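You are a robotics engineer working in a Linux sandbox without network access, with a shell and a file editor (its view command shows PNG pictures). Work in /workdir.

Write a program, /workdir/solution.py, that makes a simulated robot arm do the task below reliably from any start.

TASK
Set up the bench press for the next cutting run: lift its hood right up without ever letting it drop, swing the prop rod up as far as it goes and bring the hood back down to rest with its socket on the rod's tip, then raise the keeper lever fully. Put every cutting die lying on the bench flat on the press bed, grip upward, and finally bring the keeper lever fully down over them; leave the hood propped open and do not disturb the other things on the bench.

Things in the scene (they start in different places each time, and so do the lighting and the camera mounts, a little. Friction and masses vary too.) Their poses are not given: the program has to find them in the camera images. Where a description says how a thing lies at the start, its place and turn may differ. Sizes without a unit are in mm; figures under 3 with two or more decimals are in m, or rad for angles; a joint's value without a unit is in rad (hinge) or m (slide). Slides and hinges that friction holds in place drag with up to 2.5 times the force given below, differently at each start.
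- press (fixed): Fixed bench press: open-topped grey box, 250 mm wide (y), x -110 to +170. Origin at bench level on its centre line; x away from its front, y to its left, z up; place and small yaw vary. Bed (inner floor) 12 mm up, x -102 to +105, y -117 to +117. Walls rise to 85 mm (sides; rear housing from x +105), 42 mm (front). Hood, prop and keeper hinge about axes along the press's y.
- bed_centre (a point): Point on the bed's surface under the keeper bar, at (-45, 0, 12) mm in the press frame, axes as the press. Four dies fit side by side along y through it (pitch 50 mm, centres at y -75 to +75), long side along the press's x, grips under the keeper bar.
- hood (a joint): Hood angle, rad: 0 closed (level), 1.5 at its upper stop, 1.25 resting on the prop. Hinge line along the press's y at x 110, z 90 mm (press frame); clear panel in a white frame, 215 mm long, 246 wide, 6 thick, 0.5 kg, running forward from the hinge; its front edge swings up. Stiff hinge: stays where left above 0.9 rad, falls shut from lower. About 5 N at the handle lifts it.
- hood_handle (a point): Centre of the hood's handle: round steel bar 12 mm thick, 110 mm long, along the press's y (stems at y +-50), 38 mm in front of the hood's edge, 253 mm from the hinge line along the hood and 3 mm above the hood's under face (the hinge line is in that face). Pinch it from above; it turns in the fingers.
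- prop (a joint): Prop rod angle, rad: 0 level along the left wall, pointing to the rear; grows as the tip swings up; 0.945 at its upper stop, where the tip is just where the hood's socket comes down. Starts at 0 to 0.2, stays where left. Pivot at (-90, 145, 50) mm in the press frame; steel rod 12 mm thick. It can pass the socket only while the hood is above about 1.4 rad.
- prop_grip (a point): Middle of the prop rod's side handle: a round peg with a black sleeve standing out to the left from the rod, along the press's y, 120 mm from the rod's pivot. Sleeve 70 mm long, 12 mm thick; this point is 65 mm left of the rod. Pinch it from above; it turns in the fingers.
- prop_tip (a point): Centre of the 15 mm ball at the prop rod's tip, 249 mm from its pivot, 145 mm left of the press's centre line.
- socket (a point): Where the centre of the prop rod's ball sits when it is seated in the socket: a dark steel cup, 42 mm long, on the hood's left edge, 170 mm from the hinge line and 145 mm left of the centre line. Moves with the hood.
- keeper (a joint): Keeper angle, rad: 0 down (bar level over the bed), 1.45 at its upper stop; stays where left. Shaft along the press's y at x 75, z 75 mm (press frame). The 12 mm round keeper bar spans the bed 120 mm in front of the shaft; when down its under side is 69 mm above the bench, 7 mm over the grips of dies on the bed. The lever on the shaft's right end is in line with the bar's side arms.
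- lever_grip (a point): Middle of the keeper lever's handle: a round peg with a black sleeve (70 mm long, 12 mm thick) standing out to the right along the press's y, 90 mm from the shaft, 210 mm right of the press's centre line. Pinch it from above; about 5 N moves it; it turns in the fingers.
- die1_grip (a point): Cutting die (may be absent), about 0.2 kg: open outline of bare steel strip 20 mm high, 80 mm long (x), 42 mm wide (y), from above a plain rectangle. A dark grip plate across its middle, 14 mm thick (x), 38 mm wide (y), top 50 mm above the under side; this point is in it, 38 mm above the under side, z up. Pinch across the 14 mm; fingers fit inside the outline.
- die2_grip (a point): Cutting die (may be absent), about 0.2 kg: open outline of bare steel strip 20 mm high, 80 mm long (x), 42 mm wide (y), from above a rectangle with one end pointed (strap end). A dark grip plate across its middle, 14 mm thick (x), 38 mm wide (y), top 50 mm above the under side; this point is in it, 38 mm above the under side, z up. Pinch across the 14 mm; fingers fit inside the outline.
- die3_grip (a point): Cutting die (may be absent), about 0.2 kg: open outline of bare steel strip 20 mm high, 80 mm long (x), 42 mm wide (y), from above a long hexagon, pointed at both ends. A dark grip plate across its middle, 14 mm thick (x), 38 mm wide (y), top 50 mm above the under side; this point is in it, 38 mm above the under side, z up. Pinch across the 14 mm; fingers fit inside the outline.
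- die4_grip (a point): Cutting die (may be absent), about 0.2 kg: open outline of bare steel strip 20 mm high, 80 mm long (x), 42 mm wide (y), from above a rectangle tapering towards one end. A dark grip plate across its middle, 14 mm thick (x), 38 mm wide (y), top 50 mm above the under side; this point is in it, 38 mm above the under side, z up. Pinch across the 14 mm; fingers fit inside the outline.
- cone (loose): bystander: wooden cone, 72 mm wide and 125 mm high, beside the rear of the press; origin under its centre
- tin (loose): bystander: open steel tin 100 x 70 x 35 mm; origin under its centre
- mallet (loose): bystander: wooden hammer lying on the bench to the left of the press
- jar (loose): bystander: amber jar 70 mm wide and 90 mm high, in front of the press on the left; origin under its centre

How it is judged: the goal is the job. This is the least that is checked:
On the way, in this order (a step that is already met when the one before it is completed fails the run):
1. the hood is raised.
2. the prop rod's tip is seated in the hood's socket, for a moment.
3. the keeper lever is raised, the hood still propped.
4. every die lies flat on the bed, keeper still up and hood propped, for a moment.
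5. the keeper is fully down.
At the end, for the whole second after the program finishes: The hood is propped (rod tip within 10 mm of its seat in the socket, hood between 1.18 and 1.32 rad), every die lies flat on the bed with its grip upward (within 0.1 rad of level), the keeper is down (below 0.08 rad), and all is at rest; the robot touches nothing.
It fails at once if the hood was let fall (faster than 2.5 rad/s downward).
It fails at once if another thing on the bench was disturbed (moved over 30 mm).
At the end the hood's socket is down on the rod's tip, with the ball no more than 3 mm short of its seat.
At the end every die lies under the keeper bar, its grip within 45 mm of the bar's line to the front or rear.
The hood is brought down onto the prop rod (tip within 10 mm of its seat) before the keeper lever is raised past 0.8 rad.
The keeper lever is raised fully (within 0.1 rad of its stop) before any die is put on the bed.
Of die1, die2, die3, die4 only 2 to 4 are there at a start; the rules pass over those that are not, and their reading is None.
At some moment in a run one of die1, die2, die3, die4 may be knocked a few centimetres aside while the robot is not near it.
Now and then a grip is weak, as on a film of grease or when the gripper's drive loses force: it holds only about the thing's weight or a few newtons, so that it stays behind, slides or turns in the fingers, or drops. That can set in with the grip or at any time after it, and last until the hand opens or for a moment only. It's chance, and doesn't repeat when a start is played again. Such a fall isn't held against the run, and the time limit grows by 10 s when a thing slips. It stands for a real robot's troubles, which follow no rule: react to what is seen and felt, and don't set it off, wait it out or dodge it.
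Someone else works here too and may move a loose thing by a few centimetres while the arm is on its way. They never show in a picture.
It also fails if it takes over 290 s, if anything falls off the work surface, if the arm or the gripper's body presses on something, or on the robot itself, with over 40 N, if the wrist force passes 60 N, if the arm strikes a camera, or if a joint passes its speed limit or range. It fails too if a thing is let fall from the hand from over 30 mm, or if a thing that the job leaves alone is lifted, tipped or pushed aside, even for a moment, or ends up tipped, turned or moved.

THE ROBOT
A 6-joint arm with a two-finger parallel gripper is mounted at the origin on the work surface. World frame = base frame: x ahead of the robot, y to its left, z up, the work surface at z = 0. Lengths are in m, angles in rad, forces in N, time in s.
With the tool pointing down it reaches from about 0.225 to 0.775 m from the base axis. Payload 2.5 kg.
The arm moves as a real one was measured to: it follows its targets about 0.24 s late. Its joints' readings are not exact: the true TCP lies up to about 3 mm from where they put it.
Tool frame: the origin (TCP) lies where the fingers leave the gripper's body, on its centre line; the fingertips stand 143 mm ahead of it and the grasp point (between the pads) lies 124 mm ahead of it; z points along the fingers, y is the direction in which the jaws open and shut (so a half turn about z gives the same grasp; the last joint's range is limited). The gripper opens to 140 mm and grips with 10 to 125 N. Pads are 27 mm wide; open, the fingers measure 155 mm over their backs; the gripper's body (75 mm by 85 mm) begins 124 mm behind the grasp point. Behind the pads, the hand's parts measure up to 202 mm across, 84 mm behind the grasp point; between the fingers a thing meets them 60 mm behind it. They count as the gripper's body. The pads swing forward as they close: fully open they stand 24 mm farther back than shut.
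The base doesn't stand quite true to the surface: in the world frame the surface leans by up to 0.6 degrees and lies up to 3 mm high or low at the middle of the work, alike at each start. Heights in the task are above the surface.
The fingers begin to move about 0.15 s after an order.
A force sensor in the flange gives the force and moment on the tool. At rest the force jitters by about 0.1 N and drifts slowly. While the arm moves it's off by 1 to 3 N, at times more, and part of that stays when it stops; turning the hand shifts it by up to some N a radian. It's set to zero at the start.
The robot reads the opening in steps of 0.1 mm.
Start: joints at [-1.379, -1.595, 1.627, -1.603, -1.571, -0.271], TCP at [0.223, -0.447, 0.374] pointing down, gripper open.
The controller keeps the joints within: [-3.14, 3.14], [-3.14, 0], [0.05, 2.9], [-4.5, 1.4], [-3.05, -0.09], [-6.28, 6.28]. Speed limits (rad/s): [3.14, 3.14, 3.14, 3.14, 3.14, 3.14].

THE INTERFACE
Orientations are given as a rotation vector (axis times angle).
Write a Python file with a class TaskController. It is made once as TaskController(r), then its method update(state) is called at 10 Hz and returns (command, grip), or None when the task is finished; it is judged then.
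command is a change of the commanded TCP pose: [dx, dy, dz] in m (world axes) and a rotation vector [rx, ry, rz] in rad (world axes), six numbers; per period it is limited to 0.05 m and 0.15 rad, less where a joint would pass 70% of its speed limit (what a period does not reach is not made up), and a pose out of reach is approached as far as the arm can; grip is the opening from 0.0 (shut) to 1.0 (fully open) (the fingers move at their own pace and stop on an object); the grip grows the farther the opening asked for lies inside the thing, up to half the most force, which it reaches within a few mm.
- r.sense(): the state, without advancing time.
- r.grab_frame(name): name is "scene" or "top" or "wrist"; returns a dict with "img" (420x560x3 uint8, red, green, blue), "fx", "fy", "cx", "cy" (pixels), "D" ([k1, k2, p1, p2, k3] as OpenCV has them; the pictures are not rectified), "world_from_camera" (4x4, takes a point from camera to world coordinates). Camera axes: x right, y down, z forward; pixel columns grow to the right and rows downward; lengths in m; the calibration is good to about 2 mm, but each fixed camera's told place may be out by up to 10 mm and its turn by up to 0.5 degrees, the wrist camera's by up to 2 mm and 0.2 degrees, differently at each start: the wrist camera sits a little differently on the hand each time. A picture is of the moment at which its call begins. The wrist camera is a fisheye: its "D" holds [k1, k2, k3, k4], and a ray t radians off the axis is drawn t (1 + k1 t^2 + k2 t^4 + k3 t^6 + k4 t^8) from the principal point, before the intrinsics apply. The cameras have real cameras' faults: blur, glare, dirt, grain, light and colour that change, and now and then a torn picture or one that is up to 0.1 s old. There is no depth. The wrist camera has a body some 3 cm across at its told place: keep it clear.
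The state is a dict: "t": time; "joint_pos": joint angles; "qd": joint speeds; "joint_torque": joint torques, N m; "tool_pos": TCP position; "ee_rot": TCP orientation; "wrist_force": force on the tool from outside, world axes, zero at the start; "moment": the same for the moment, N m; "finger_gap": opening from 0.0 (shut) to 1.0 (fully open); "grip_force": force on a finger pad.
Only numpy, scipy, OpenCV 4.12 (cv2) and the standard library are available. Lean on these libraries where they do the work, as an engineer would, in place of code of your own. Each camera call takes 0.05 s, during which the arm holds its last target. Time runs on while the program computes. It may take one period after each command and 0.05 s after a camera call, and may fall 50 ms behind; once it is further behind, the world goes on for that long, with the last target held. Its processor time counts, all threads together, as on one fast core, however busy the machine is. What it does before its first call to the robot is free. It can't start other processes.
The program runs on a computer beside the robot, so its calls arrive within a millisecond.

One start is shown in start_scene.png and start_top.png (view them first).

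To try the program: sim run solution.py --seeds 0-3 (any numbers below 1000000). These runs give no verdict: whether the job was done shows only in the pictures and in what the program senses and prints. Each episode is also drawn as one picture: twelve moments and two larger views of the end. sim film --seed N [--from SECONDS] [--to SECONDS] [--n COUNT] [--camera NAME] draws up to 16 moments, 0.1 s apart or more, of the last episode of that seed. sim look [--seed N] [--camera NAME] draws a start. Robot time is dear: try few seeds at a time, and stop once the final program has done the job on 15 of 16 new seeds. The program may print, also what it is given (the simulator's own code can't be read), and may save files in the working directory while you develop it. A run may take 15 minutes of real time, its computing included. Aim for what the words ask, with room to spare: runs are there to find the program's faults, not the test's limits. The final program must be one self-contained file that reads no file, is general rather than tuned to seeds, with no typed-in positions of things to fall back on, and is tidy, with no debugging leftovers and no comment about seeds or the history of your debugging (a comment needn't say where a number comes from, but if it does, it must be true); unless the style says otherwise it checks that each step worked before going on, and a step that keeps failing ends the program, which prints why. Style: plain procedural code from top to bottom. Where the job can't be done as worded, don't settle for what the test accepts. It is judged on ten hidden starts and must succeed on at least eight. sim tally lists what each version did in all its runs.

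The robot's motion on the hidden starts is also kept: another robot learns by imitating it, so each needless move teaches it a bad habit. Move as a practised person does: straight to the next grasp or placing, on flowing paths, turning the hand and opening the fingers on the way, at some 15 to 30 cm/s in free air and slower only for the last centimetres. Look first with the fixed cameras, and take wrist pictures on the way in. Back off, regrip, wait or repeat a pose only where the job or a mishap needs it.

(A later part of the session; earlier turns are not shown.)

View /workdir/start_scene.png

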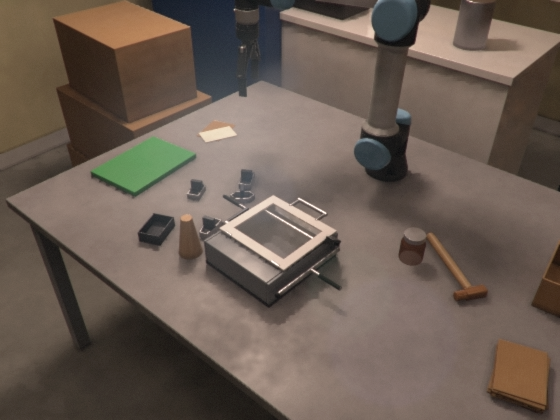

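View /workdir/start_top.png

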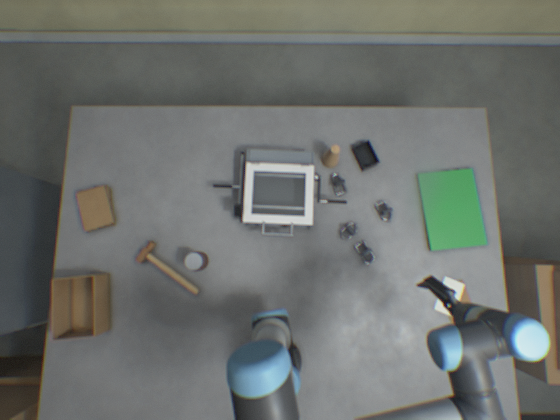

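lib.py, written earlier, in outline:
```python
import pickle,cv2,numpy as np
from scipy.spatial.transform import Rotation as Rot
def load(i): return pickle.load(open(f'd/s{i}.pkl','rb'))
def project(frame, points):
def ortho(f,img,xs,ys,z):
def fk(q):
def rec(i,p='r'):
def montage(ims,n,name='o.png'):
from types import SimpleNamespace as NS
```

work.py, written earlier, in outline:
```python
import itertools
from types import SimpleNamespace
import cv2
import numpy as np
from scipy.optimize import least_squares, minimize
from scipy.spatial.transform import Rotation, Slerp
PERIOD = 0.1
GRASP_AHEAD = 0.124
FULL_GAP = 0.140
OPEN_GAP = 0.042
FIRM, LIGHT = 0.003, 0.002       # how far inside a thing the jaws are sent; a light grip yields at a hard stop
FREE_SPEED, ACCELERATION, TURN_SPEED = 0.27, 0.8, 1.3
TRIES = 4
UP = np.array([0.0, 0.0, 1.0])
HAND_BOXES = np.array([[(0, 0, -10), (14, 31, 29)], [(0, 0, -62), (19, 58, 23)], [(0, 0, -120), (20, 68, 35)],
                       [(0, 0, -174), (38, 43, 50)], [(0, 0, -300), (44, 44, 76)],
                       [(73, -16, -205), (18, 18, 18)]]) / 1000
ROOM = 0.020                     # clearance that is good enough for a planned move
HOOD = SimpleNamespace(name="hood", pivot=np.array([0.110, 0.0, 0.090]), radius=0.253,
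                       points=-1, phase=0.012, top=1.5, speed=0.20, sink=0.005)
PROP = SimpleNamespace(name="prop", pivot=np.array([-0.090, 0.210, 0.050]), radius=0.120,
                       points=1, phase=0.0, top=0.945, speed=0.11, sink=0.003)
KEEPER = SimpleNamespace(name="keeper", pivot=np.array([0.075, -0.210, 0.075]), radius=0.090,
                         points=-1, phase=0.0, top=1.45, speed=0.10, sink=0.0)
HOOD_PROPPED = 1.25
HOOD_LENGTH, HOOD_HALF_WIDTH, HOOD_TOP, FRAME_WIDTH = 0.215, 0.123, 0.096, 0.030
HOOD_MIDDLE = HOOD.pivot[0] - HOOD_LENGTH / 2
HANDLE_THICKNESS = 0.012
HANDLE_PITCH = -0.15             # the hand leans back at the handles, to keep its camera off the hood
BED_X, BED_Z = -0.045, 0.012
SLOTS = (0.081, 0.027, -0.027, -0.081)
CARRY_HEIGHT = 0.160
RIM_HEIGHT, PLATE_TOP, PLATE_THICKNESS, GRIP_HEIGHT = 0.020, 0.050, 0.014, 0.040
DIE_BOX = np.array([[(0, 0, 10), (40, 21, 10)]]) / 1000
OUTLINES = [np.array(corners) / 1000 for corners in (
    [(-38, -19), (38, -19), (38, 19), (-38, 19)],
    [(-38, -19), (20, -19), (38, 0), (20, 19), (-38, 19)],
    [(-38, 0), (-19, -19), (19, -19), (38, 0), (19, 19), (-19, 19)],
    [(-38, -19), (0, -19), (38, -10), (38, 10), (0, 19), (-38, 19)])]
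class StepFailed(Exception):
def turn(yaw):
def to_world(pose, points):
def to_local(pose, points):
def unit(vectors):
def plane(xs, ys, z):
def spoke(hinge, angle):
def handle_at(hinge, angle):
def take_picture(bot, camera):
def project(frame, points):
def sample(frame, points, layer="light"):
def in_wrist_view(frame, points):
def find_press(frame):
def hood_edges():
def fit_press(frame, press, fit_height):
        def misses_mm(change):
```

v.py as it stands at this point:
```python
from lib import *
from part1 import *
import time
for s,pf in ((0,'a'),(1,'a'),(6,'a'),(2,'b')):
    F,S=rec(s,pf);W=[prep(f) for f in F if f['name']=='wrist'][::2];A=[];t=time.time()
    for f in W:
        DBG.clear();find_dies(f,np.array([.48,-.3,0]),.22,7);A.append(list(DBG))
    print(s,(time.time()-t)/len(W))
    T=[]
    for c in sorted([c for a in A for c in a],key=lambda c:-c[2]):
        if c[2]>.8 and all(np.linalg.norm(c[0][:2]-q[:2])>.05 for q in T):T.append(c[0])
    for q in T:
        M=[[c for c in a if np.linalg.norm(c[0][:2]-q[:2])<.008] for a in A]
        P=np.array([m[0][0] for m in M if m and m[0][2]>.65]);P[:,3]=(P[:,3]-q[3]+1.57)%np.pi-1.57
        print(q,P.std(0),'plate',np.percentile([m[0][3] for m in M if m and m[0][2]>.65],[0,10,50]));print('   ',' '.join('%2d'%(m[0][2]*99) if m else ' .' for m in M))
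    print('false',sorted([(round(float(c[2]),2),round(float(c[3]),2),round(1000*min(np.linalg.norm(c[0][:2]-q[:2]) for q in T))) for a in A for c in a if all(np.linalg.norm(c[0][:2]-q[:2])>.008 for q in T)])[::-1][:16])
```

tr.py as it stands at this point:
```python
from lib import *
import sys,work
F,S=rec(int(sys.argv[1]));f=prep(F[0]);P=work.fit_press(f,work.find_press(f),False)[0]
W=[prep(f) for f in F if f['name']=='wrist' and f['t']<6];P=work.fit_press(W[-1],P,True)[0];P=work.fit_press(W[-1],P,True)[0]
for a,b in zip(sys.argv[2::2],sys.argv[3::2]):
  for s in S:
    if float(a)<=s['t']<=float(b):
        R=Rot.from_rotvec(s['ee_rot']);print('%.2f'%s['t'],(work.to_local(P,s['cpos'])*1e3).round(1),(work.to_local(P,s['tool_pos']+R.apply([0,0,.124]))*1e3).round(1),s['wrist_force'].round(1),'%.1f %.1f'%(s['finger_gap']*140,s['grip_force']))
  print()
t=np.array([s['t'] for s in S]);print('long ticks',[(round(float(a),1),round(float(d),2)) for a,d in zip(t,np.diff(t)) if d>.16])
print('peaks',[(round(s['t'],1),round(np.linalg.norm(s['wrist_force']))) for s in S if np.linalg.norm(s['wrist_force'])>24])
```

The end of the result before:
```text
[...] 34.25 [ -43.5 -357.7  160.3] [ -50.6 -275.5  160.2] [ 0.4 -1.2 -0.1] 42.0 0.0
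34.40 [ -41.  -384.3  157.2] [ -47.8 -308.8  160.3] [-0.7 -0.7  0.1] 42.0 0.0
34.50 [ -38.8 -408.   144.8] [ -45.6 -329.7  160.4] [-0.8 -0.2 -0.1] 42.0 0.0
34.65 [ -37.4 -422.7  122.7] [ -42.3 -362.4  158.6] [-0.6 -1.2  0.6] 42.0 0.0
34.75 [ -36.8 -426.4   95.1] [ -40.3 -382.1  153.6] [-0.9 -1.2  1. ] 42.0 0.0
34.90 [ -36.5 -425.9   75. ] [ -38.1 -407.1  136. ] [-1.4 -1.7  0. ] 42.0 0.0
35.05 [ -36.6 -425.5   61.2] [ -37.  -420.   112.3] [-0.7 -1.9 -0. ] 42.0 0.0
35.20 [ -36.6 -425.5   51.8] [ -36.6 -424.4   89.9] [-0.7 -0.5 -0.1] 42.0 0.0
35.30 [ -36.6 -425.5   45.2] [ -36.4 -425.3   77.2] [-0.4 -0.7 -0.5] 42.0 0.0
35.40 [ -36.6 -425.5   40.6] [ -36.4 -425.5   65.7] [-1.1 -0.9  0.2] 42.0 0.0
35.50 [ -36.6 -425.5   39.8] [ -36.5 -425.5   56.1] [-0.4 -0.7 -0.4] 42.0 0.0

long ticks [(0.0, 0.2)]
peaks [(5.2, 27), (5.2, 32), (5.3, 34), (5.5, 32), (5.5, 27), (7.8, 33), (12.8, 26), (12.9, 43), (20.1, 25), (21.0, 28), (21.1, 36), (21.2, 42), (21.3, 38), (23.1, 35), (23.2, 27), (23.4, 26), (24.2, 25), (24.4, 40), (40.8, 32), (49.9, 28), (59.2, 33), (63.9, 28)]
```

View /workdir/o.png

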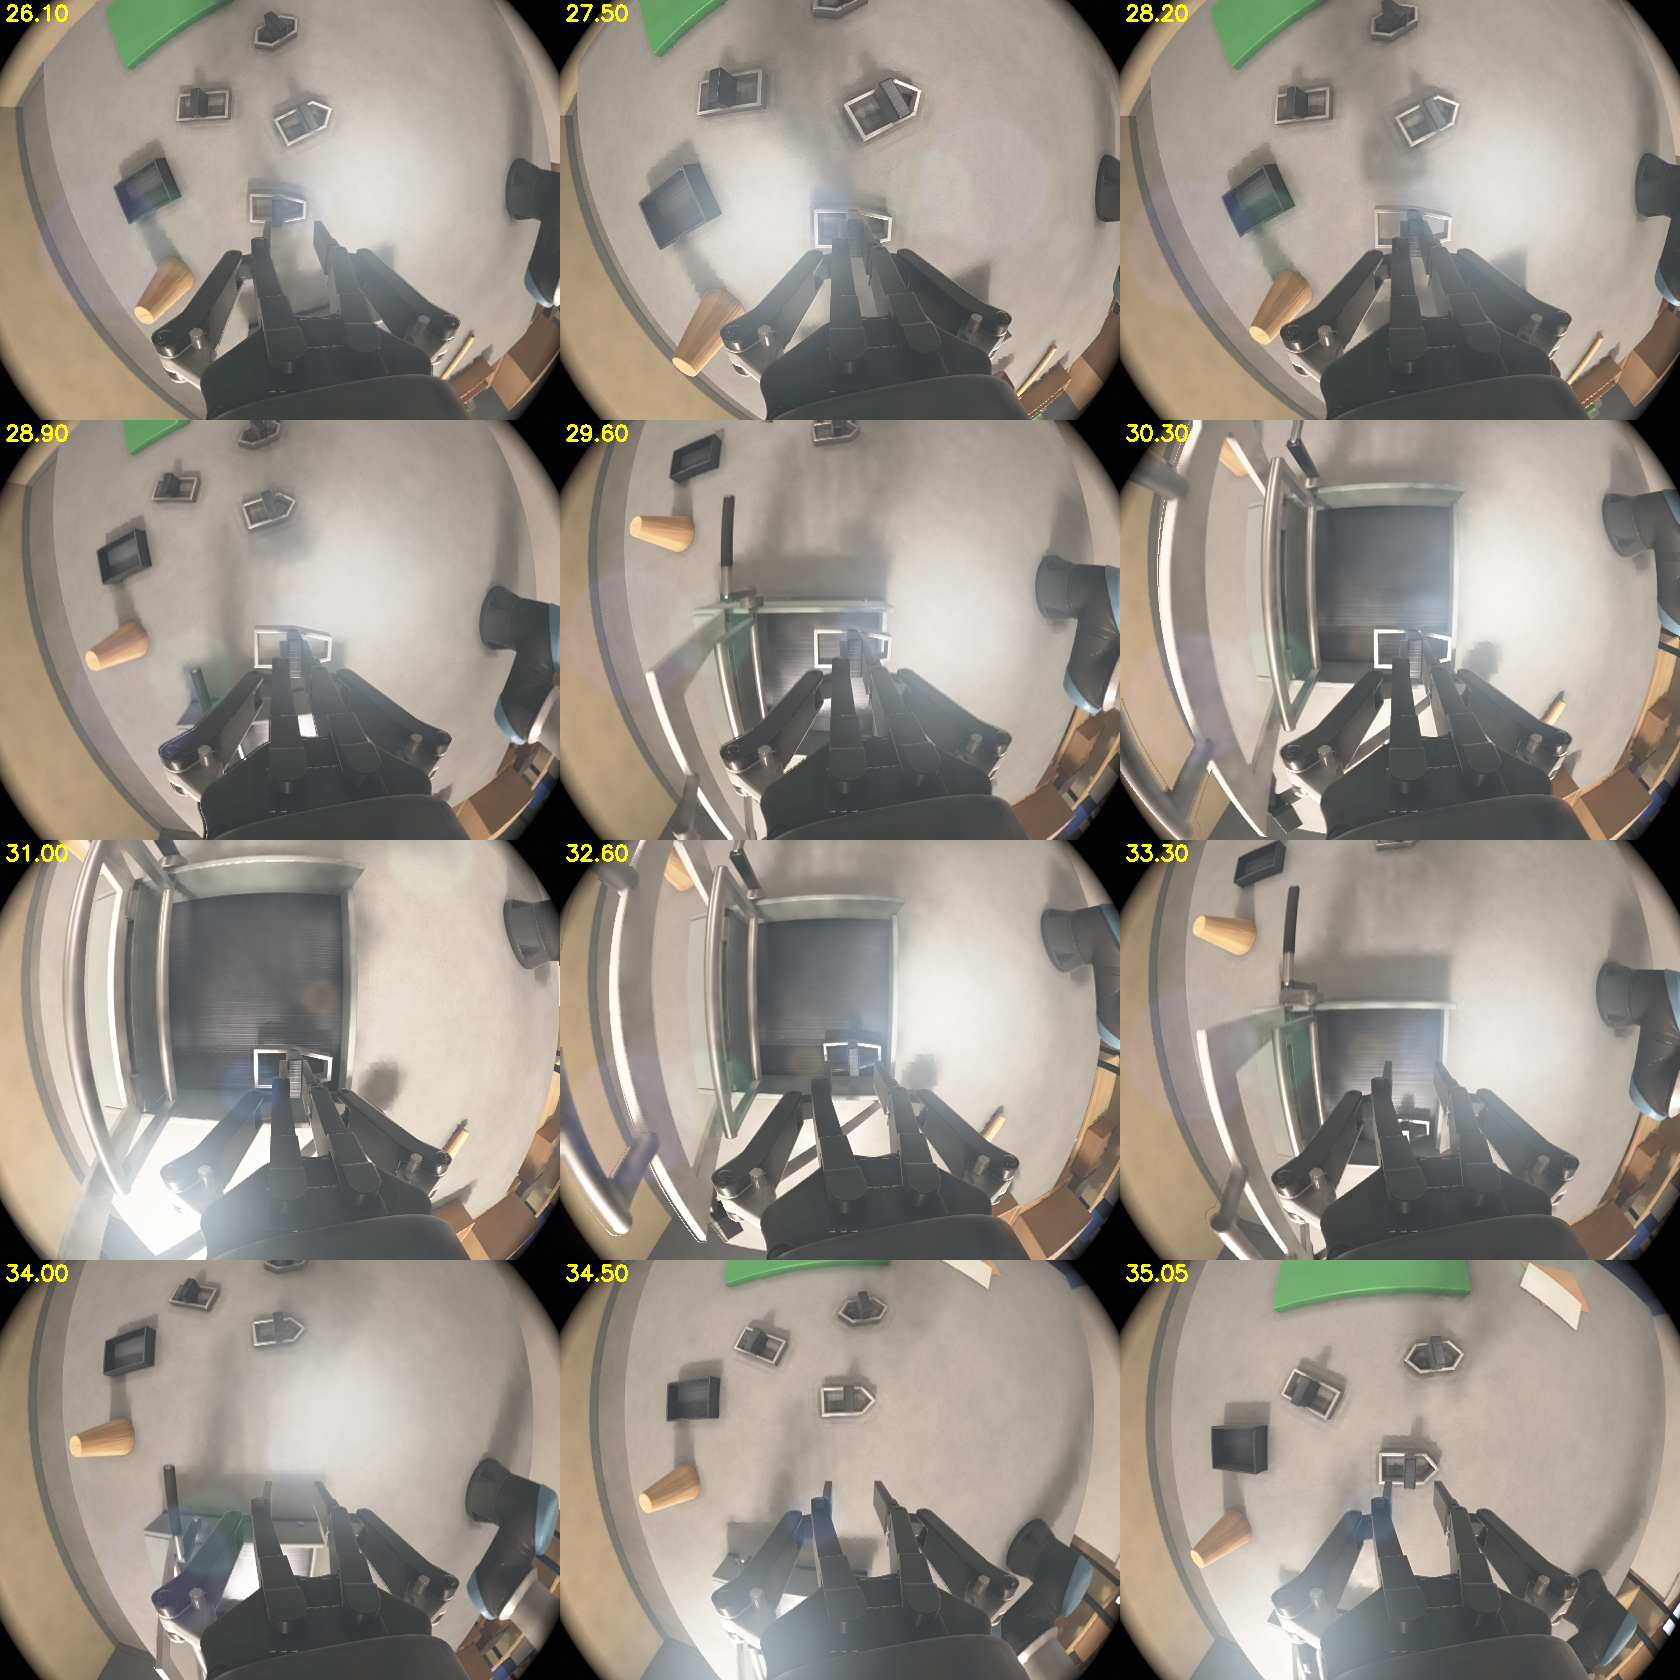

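```bash
cd /workdir; cat > v.py <<'E'
from lib import *
import work
ims=[]
for s,P in ((2,[0.5439,0.1235,-0.0007,-0.1047]),(3,[0.5628,0.0994,0.0008,0.0112])):
    F,S=rec(s);P=np.array(P)
    f=prep([f for f in F if f['name']=='top'][-1]);g=work.plane(np.arange(.12,-.15,-.0005),np.arange(.16,-.16,-.0005),.032)
    ims.append(work.sample(f,work.to_world(P,g),'img'))
    for t in ((32.6,41.6) if s==2 else (33.1,49.3)):
        f=prep(min([f for f in F if f['name']=='wrist'],key=lambda f:abs(f['t']-t)));im=work.sample(f,work.to_world(P,g),'img')
        for y in work.SLOTS: cv2.rectangle(im,(int((.16-y-.019)/.0005),int((.165-.038)/.0005)),(int((.16-y+.019)/.0005),int((.165+.038)/.0005)),(255,0,0))
        ims.append(im)
montage(ims,3)
E
python3 v.py; python3 tr.py 2 4.2 8 11.2 13 62 64.1
```

View /workdir/o.png

```text
4.25 [-142.8    0.7   87.8] [-142.9    0.6   88.1] [-0.9 -1.4  0.6] 32.1 0.0
4.35 [-142.8    0.7   87.8] [-141.5    0.6   88.8] [12.7 -1.8 -2.8] 10.5 29.3
4.45 [-141.     0.7   93.7] [-141.5    0.6   88.7] [11.3 -1.6  0.7] 10.4 35.5
4.55 [-140.     0.7  103.6] [-141.5    0.6   88.8] [13.7 -1.5 -5.2] 10.4 35.1
4.65 [-138.1    0.7  118.3] [-141.4    0.6   90.4] [10.6 -1.6 -6.7] 10.4 35.1
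4.75 [-134.5    0.7  137.8] [-141.1    0.7   95.3] [ 5.2 -0.7 -8. ] 10.4 35.2
4.85 [-129.6    0.7  156.9] [-140.3    0.7  104. ] [-1.3 -0.5 -7.9] 10.4 35.4
4.95 [-123.4    0.7  175.7] [-138.7    0.7  117. ] [-10.6  -0.7  -7. ] 10.4 35.5
5.05 [-116.     0.7  194.1] [-135.9    0.8  132.9] [-20.4  -0.9  -4. ] 10.4 35.7
5.15 [-107.3    0.6  212. ] [-131.8    0.8  150.4] [-27.4  -1.3  -0.6] 10.4 35.9
5.25 [-97.3   0.6 229.3] [-126.2    0.9  168.7] [-31.4  -0.2   3.1] 10.4 36.1
5.35 [-86.    0.5 245.8] [-119.1    0.9  187.1] [-33.6   0.2   6.4] 10.4 36.1
5.45 [-73.3   0.4 261.4] [-110.5    1.   205.4] [-30.8  -0.3   7.4] 10.4 35.8
5.55 [-59.3   0.4 275.9] [-100.4    1.   223.3] [-25.8   0.4   7.7] 10.4 35.3
5.65 [-44.    0.4 289.1] [-89.    1.  240.3] [-18.8   1.5   4.7] 10.4 34.5
5.75 [-27.5   0.4 300.9] [-76.3   1.  256.2] [-13.3   1.3   1.9] 10.2 33.9
5.85 [-10.1   0.4 311.3] [-62.5   1.  271. ] [-10.7   1.6   0.8] 10.2 33.5
5.95 [  8.1   0.4 320.2] [-47.5   1.  284.6] [-10.5   2.5   1. ] 10.2 33.4
6.05 [ 26.9   0.4 327.9] [-31.5   1.  296.9] [-12.7   2.8   5.3] 10.2 33.4
6.15 [ 46.2   0.5 334. ] [-14.5   1.1 308.1] [-12.3   3.4   7.6] 10.2 33.4
6.25 [ 63.    0.5 338.2] [  3.4   1.1 317.8] [-12.4   1.6  10.3] 10.2 33.3
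6.35 [ 74.1   0.5 340.4] [ 22.    1.1 326.2] [-12.1   3.2  12.3] 10.2 33.2
6.45 [ 81.3   0.6 341.8] [ 40.1   1.2 332.7] [-10.3   2.5  13.3] 10.2 33.0
6.55 [ 86.    0.6 342.6] [ 55.6   1.2 337.1] [-8.   2.5 11.6] 10.2 32.7
6.65 [ 89.1   0.7 343.2] [ 67.5   1.2 339.9] [-7.6  2.5  9.3] 10.2 32.5
6.75 [ 91.1   0.8 343.6] [ 76.2   1.2 341.5] [-5.8  2.9  7.6] 10.2 32.3
6.85 [ 92.7   0.8 343.9] [ 82.2   1.2 342.5] [-5.9  2.3  6.1] 10.2 32.1
6.95 [ 94.4   0.9 344.1] [ 86.2   1.2 343.1] [-6.2  2.4  4.2] 10.2 31.9
7.05 [ 96.    0.9 344.3] [ 89.1   1.2 343.5] [-6.3  1.5  3.5] 10.2 31.9
7.15 [ 97.6   1.  344.5] [ 91.3   1.3 343.7] [-6.   1.8  2.8] 10.2 31.8
7.25 [ 99.3   1.  344.6] [ 93.2   1.3 343.9] [-7.   1.2  1.7] 10.2 31.7
7.35 [100.9   1.1 344.7] [ 94.9   1.3 344.1] [-6.6  1.5  1.2] 10.2 31.7
7.45 [102.6   1.1 344.7] [ 96.6   1.3 344.2] [-6.1  1.   1. ] 10.2 31.6
7.55 [104.2   1.1 344.8] [ 98.3   1.3 344.4] [-6.3  0.4  1.3] 10.2 31.6
7.65 [ 99.1   1.3 344.4] [ 99.1   1.3 344.4] [-21.5   0.2   5.7] 10.2 32.5
7.75 [ 99.1   1.3 344.4] [ 99.5   1.4 344.5] [-31.5   0.    8.6] 10.2 33.1
7.85 [ 98.4   9.1 346.4] [100.5   1.4 344.9] [-0.3 -1.5  0.5] 20.1 0.0
7.95 [ 97.1  24.5 350.4] [100.3   1.5 344.7] [-1.4 -2.   0.2] 41.4 0.0

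11.25 [ 14.4 210.  108.8] [ 27.  209.9  77.7] [ 5.8  0.3 -4.3] 10.0 27.0
11.35 [  8.5 210.1 118.1] [ 24.5 210.   87. ] [ 7.3 -0.6 -3.6] 10.0 26.9
11.45 [  1.7 210.1 126.9] [ 20.9 210.   96.9] [ 8.8 -1.1 -2.2] 10.0 26.8
11.55 [ -4.6 210.2 134.1] [ 16.4 210.  106.8] [10.  -1.2  0.7] 10.0 26.7
11.65 [ -9.  210.2 138.5] [ 11.1 210.1 116.4] [11.  -2.7  1.8] 10.0 26.7
11.75 [-11.8 210.2 141.4] [  5.2 210.1 125.1] [11.7 -2.   3.2] 10.0 26.5
11.85 [-13.7 210.2 143.4] [ -0.3 210.1 132.1] [11.1 -2.7  4.8] 10.0 26.5
11.95 [-14.8 210.2 144.7] [ -4.9 210.1 137.3] [10.1 -2.6  5.2] 10.0 26.4
12.05 [-15.9 210.2 145.9] [ -8.3 210.1 140.9] [ 9.7 -2.8  4.4] 10.0 26.3
12.15 [-17.1 210.2 147.1] [-10.7 210.1 143.3] [ 9.1 -1.5  2.8] 10.0 26.2
12.25 [-18.3 210.2 148.3] [-12.6 210.1 145.1] [ 8.4 -2.1  3.3] 10.0 26.1
12.35 [-19.5 210.2 149.4] [-14.1 210.1 146.5] [ 8.5 -2.3  2.6] 10.0 26.1
12.45 [-20.8 210.2 150.5] [-15.4 210.1 147.6] [ 7.8 -2.   1.6] 10.0 26.0
12.55 [-22.1 210.2 151.6] [-16.8 210.1 148.9] [ 6.8 -2.7  2.2] 10.0 26.0
12.65 [-23.4 210.2 152.6] [-18.1 210.1 149.9] [ 6.3 -2.5  1.8] 10.0 25.9
12.75 [-24.7 210.2 153.6] [-19.4 210.1 150.9] [ 7.2 -2.1  1. ] 10.0 25.9
12.85 [-20.1 210.  151.6] [-20.1 210.  151.6] [ 22.4   1.2 -13.6] 9.9 25.3
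12.95 [-20.1 210.  151.6] [-20.6 209.9 152. ] [ 34.1   3.  -25.2] 9.9 24.8

62.05 [  39.8 -210.1  158.7] [  62.7 -210.2  164.7] [ 7.2 -1.8 -0.7] 10.0 26.8
62.15 [  30.8 -210.1  154.3] [  58.1 -210.2  164. ] [ 8.3 -1.5  1.3] 10.0 26.9
62.25 [  22.2 -210.   149. ] [  51.2 -210.2  162.6] [ 6.7 -1.1  4.9] 10.0 27.1
62.35 [  14.2 -210.   142.8] [  43.2 -210.3  160.2] [ 6.1 -0.9 10.2] 10.0 27.3
62.45 [   6.8 -210.   135.9] [  34.6 -210.3  156.3] [ 1.9 -0.4 14. ] 10.0 27.6
62.55 [   0.3 -209.9  128.1] [  26.1 -210.3  151.2] [ 2.8 -0.7 10.3] 10.0 27.2
62.65 [  -5.2 -209.9  119.5] [  18.  -210.3  145.2] [ 4.5 -1.8  5.7] 10.0 27.1
62.75 [  -9.7 -209.9  110.4] [  10.7 -210.3  138.3] [ 3.2 -2.   6.1] 10.0 27.1
62.85 [ -13.  -209.9  100.8] [   4.1 -210.3  130.6] [ 6.4 -2.   5.5] 10.0 27.1
62.95 [ -15.1 -209.9   91.8] [  -1.6 -210.3  122.3] [ 4.1 -1.   6.4] 10.0 27.0
63.05 [ -15.9 -209.9   85.9] [  -6.2 -210.3  113.4] [ 4.7 -1.5  7.9] 10.0 27.2
63.15 [ -16.3 -209.9   82. ] [  -9.7 -210.3  104.4] [ 2.8 -2.5  7.1] 10.0 27.1
63.25 [ -16.3 -209.9   79.5] [ -12.2 -210.3   96.4] [ 4.3 -2.6  7.3] 10.0 26.8
63.35 [ -16.2 -209.9   77.9] [ -13.5 -210.3   90.3] [ 5.5 -3.3  6.2] 10.0 26.6
63.45 [ -16.  -210.    76.8] [ -14.2 -210.3   85.8] [ 5.  -2.9  7.4] 10.2 23.2
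63.55 [ -15.8 -210.    75.8] [ -14.5 -210.3   82.6] [ 7.4 -3.6  6.8] 10.2 23.1
63.65 [ -15.6 -210.    74.8] [ -14.6 -210.3   80.4] [ 6.3 -3.4  6.7] 10.2 23.0
63.75 [ -14.5 -210.3   78.8] [ -14.5 -210.3   78.8] [ 3.1 -2.4 13.9] 10.2 23.7
63.85 [ -14.5 -210.3   78.8] [ -14.3 -210.4   78.2] [-6.4  1.2 27.3] 10.2 24.8
63.95 [ -15.9 -210.3   86.7] [ -14.9 -210.2   77.7] [-1.1 -1.1 -0. ] 20.1 0.0
64.05 [ -18.6 -210.2  102.5] [ -15.  -210.2   78.1] [-1.1 -1.1 -0.1] 41.4 0.0

long ticks [(0.0, 0.2)]
peaks [(5.2, 27), (5.2, 32), (5.3, 34), (5.5, 32), (5.5, 27), (7.8, 33), (12.8, 26), (12.9, 43), (20.1, 25), (21.0, 28), (21.1, 36), (21.2, 42), (21.3, 38), (23.1, 35), (23.2, 27), (23.4, 26), (24.2, 25), (24.4, 40), (40.8, 32), (49.9, 28), (59.2, 33), (63.9, 28)]
```

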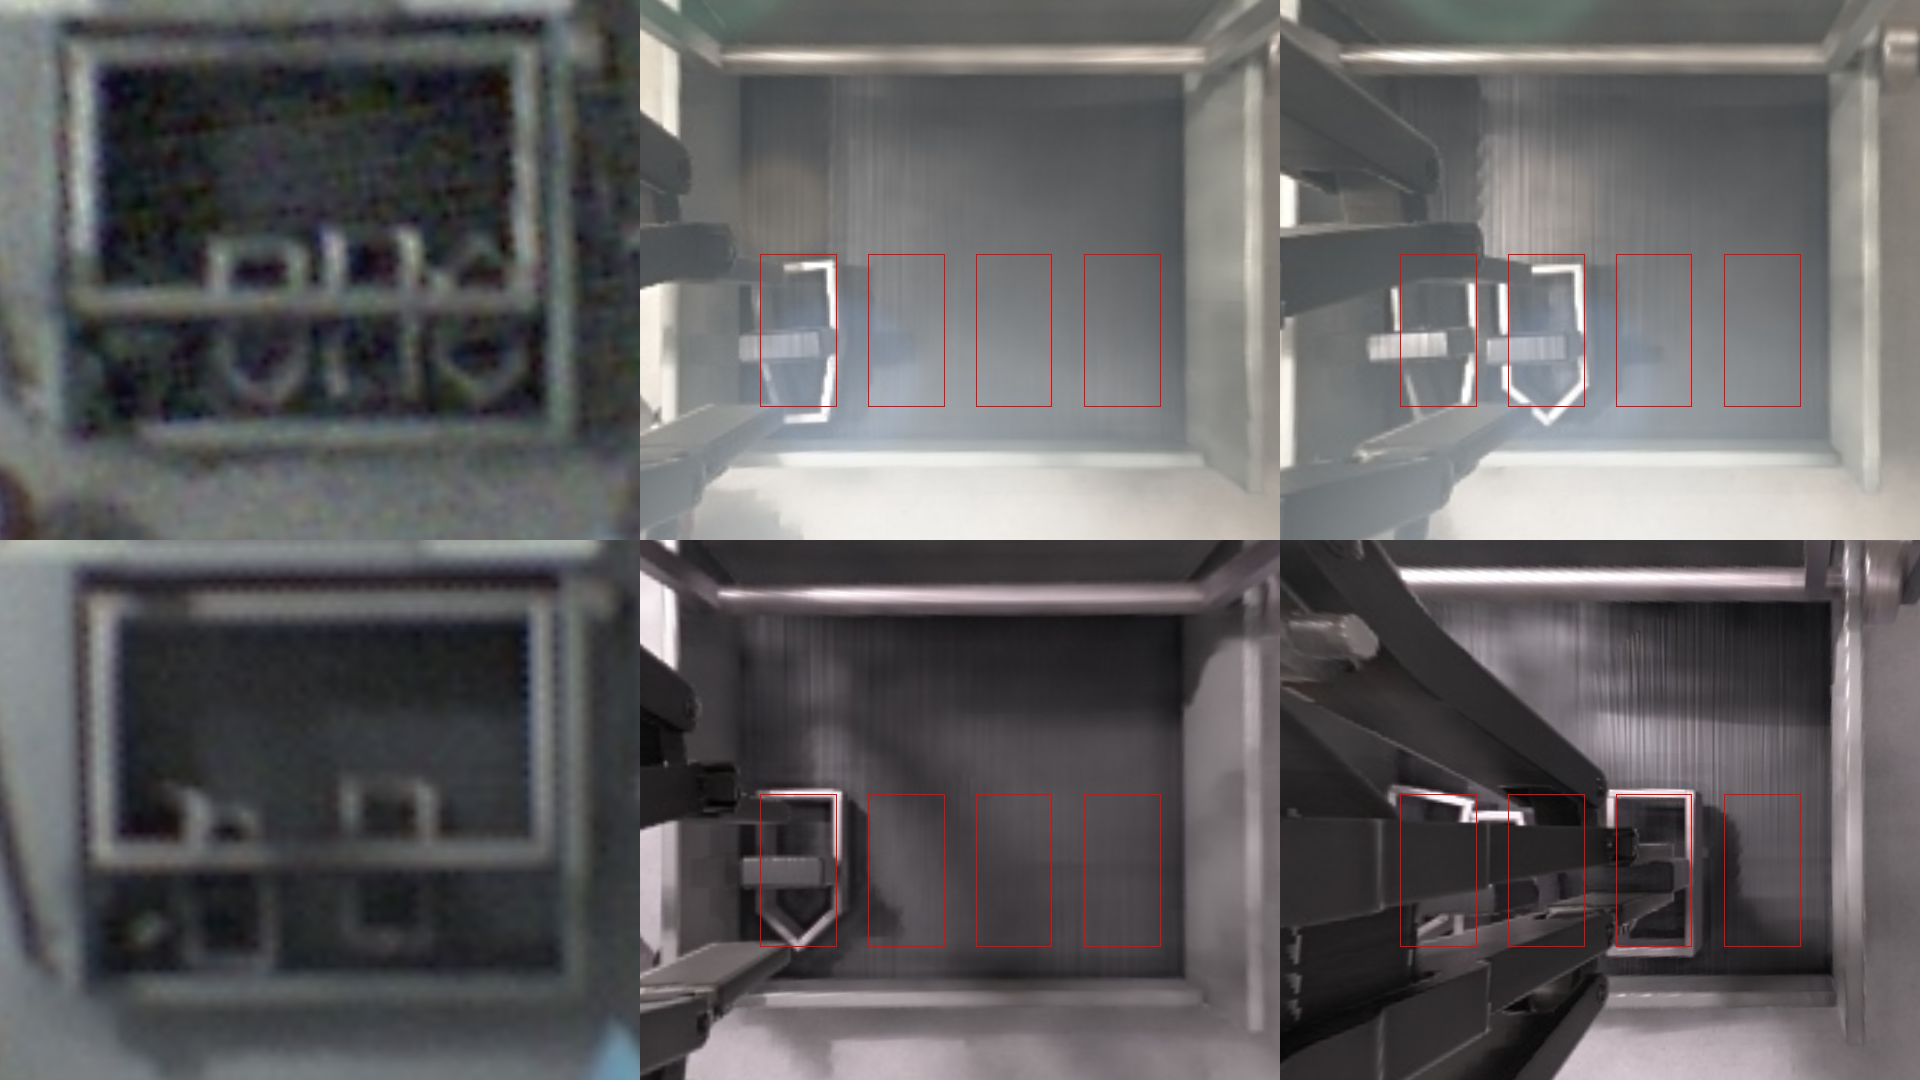

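```bash
cd /workdir; cat > v.py <<'E'
from lib import *
import work
from scipy.optimize import nnls
F,S=rec(2,'b');t=np.array([s['t'] for s in S]);C=np.array([s['cpos'] for s in S]);A=np.array([s['tool_pos']+Rot.from_rotvec(s['ee_rot']).apply([0,0,.124]) for s in S])
I=[i for i in range(10,len(S)) if abs(t[i]-t[i-9]-.9)<.01 and S[i]['finger_gap']>.2 and S[i-5]['finger_gap']>.2]
X=np.vstack([(C[i-9:i][::-1]-C[i-10]).T for i in I]);Y=np.hstack([A[i]-C[i-10] for i in I]);w,r=nnls(X,Y);k=np.arange(1,10)*.1
print(w,w.sum(),r/len(Y)**.5,w@k,w@k**2-(w@k)**2)
ims=[]
for s,p in ((2,'b'),(2,'r'),(3,'r')):
    F,S=rec(s,p);sc=[prep(f) for f in F if f['name']=='scene'];P=work.fit_press(sc[0],work.find_press(sc[0]),False)[0]
    print([work.read_angle(f,P,work.KEEPER,-.1,.25) for f in (sc[0],sc[-1])],work.read_angle(sc[-1],P,work.HOOD,0,1.5),work.read_angle(sc[-1],P,work.PROP,.5,1.1))
    for f in (sc[0],sc[-1]):
        c=work.project(f,work.to_world(P,[0,-.13,.09])).astype(int)-[45,35]
        im=cv2.resize(f['img'][c[1]:c[1]+70,c[0]:c[0]+90],None,fx=7,fy=7,interpolation=cv2.INTER_CUBIC)
        for u in work.project(f,work.to_world(P,work.handle_at(work.KEEPER,0.)+[[0,-.035,0],[0,0,0],[0,.035,0]])): cv2.circle(im,np.int32((u-c+.5)*7),2,(255,0,0),-1)
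        ims.append(im)
montage(ims[::2]+ims[1::2],3)
print([round(float(work.read_angle(f,work.fit_press(f,work.find_press(f),False)[0],work.KEEPER,-.1,.25)),2) for f in [prep(load(i)['scene'][0]) for i in range(20)]])
E
python3 v.py
```

View /workdir/o.png

```text
[0.0224 0.3072 0.3323 0.1835 0.079  0.0463 0.0238 0.0003 0.    ] 0.9947877304534567 0.0007882996231135817 0.32096777122708053 0.017048157123078472
[np.float64(0.08500000000000016), np.float64(0.0200000000000001)] 1.245 0.9350000000000004
[np.float64(0.08500000000000016), np.float64(0.03000000000000011)] 1.235 0.9350000000000004
[np.float64(0.10000000000000017), np.float64(0.07000000000000015)] 1.235 0.9450000000000004
[0.13, 0.05, 0.09, 0.11, 0.06, 0.13, 0.08, 0.16, 0.06, 0.09, 0.04, 0.14, 0.07, 0.13, 0.08, 0.05, 0.03, 0.07, 0.06, 0.17]
```

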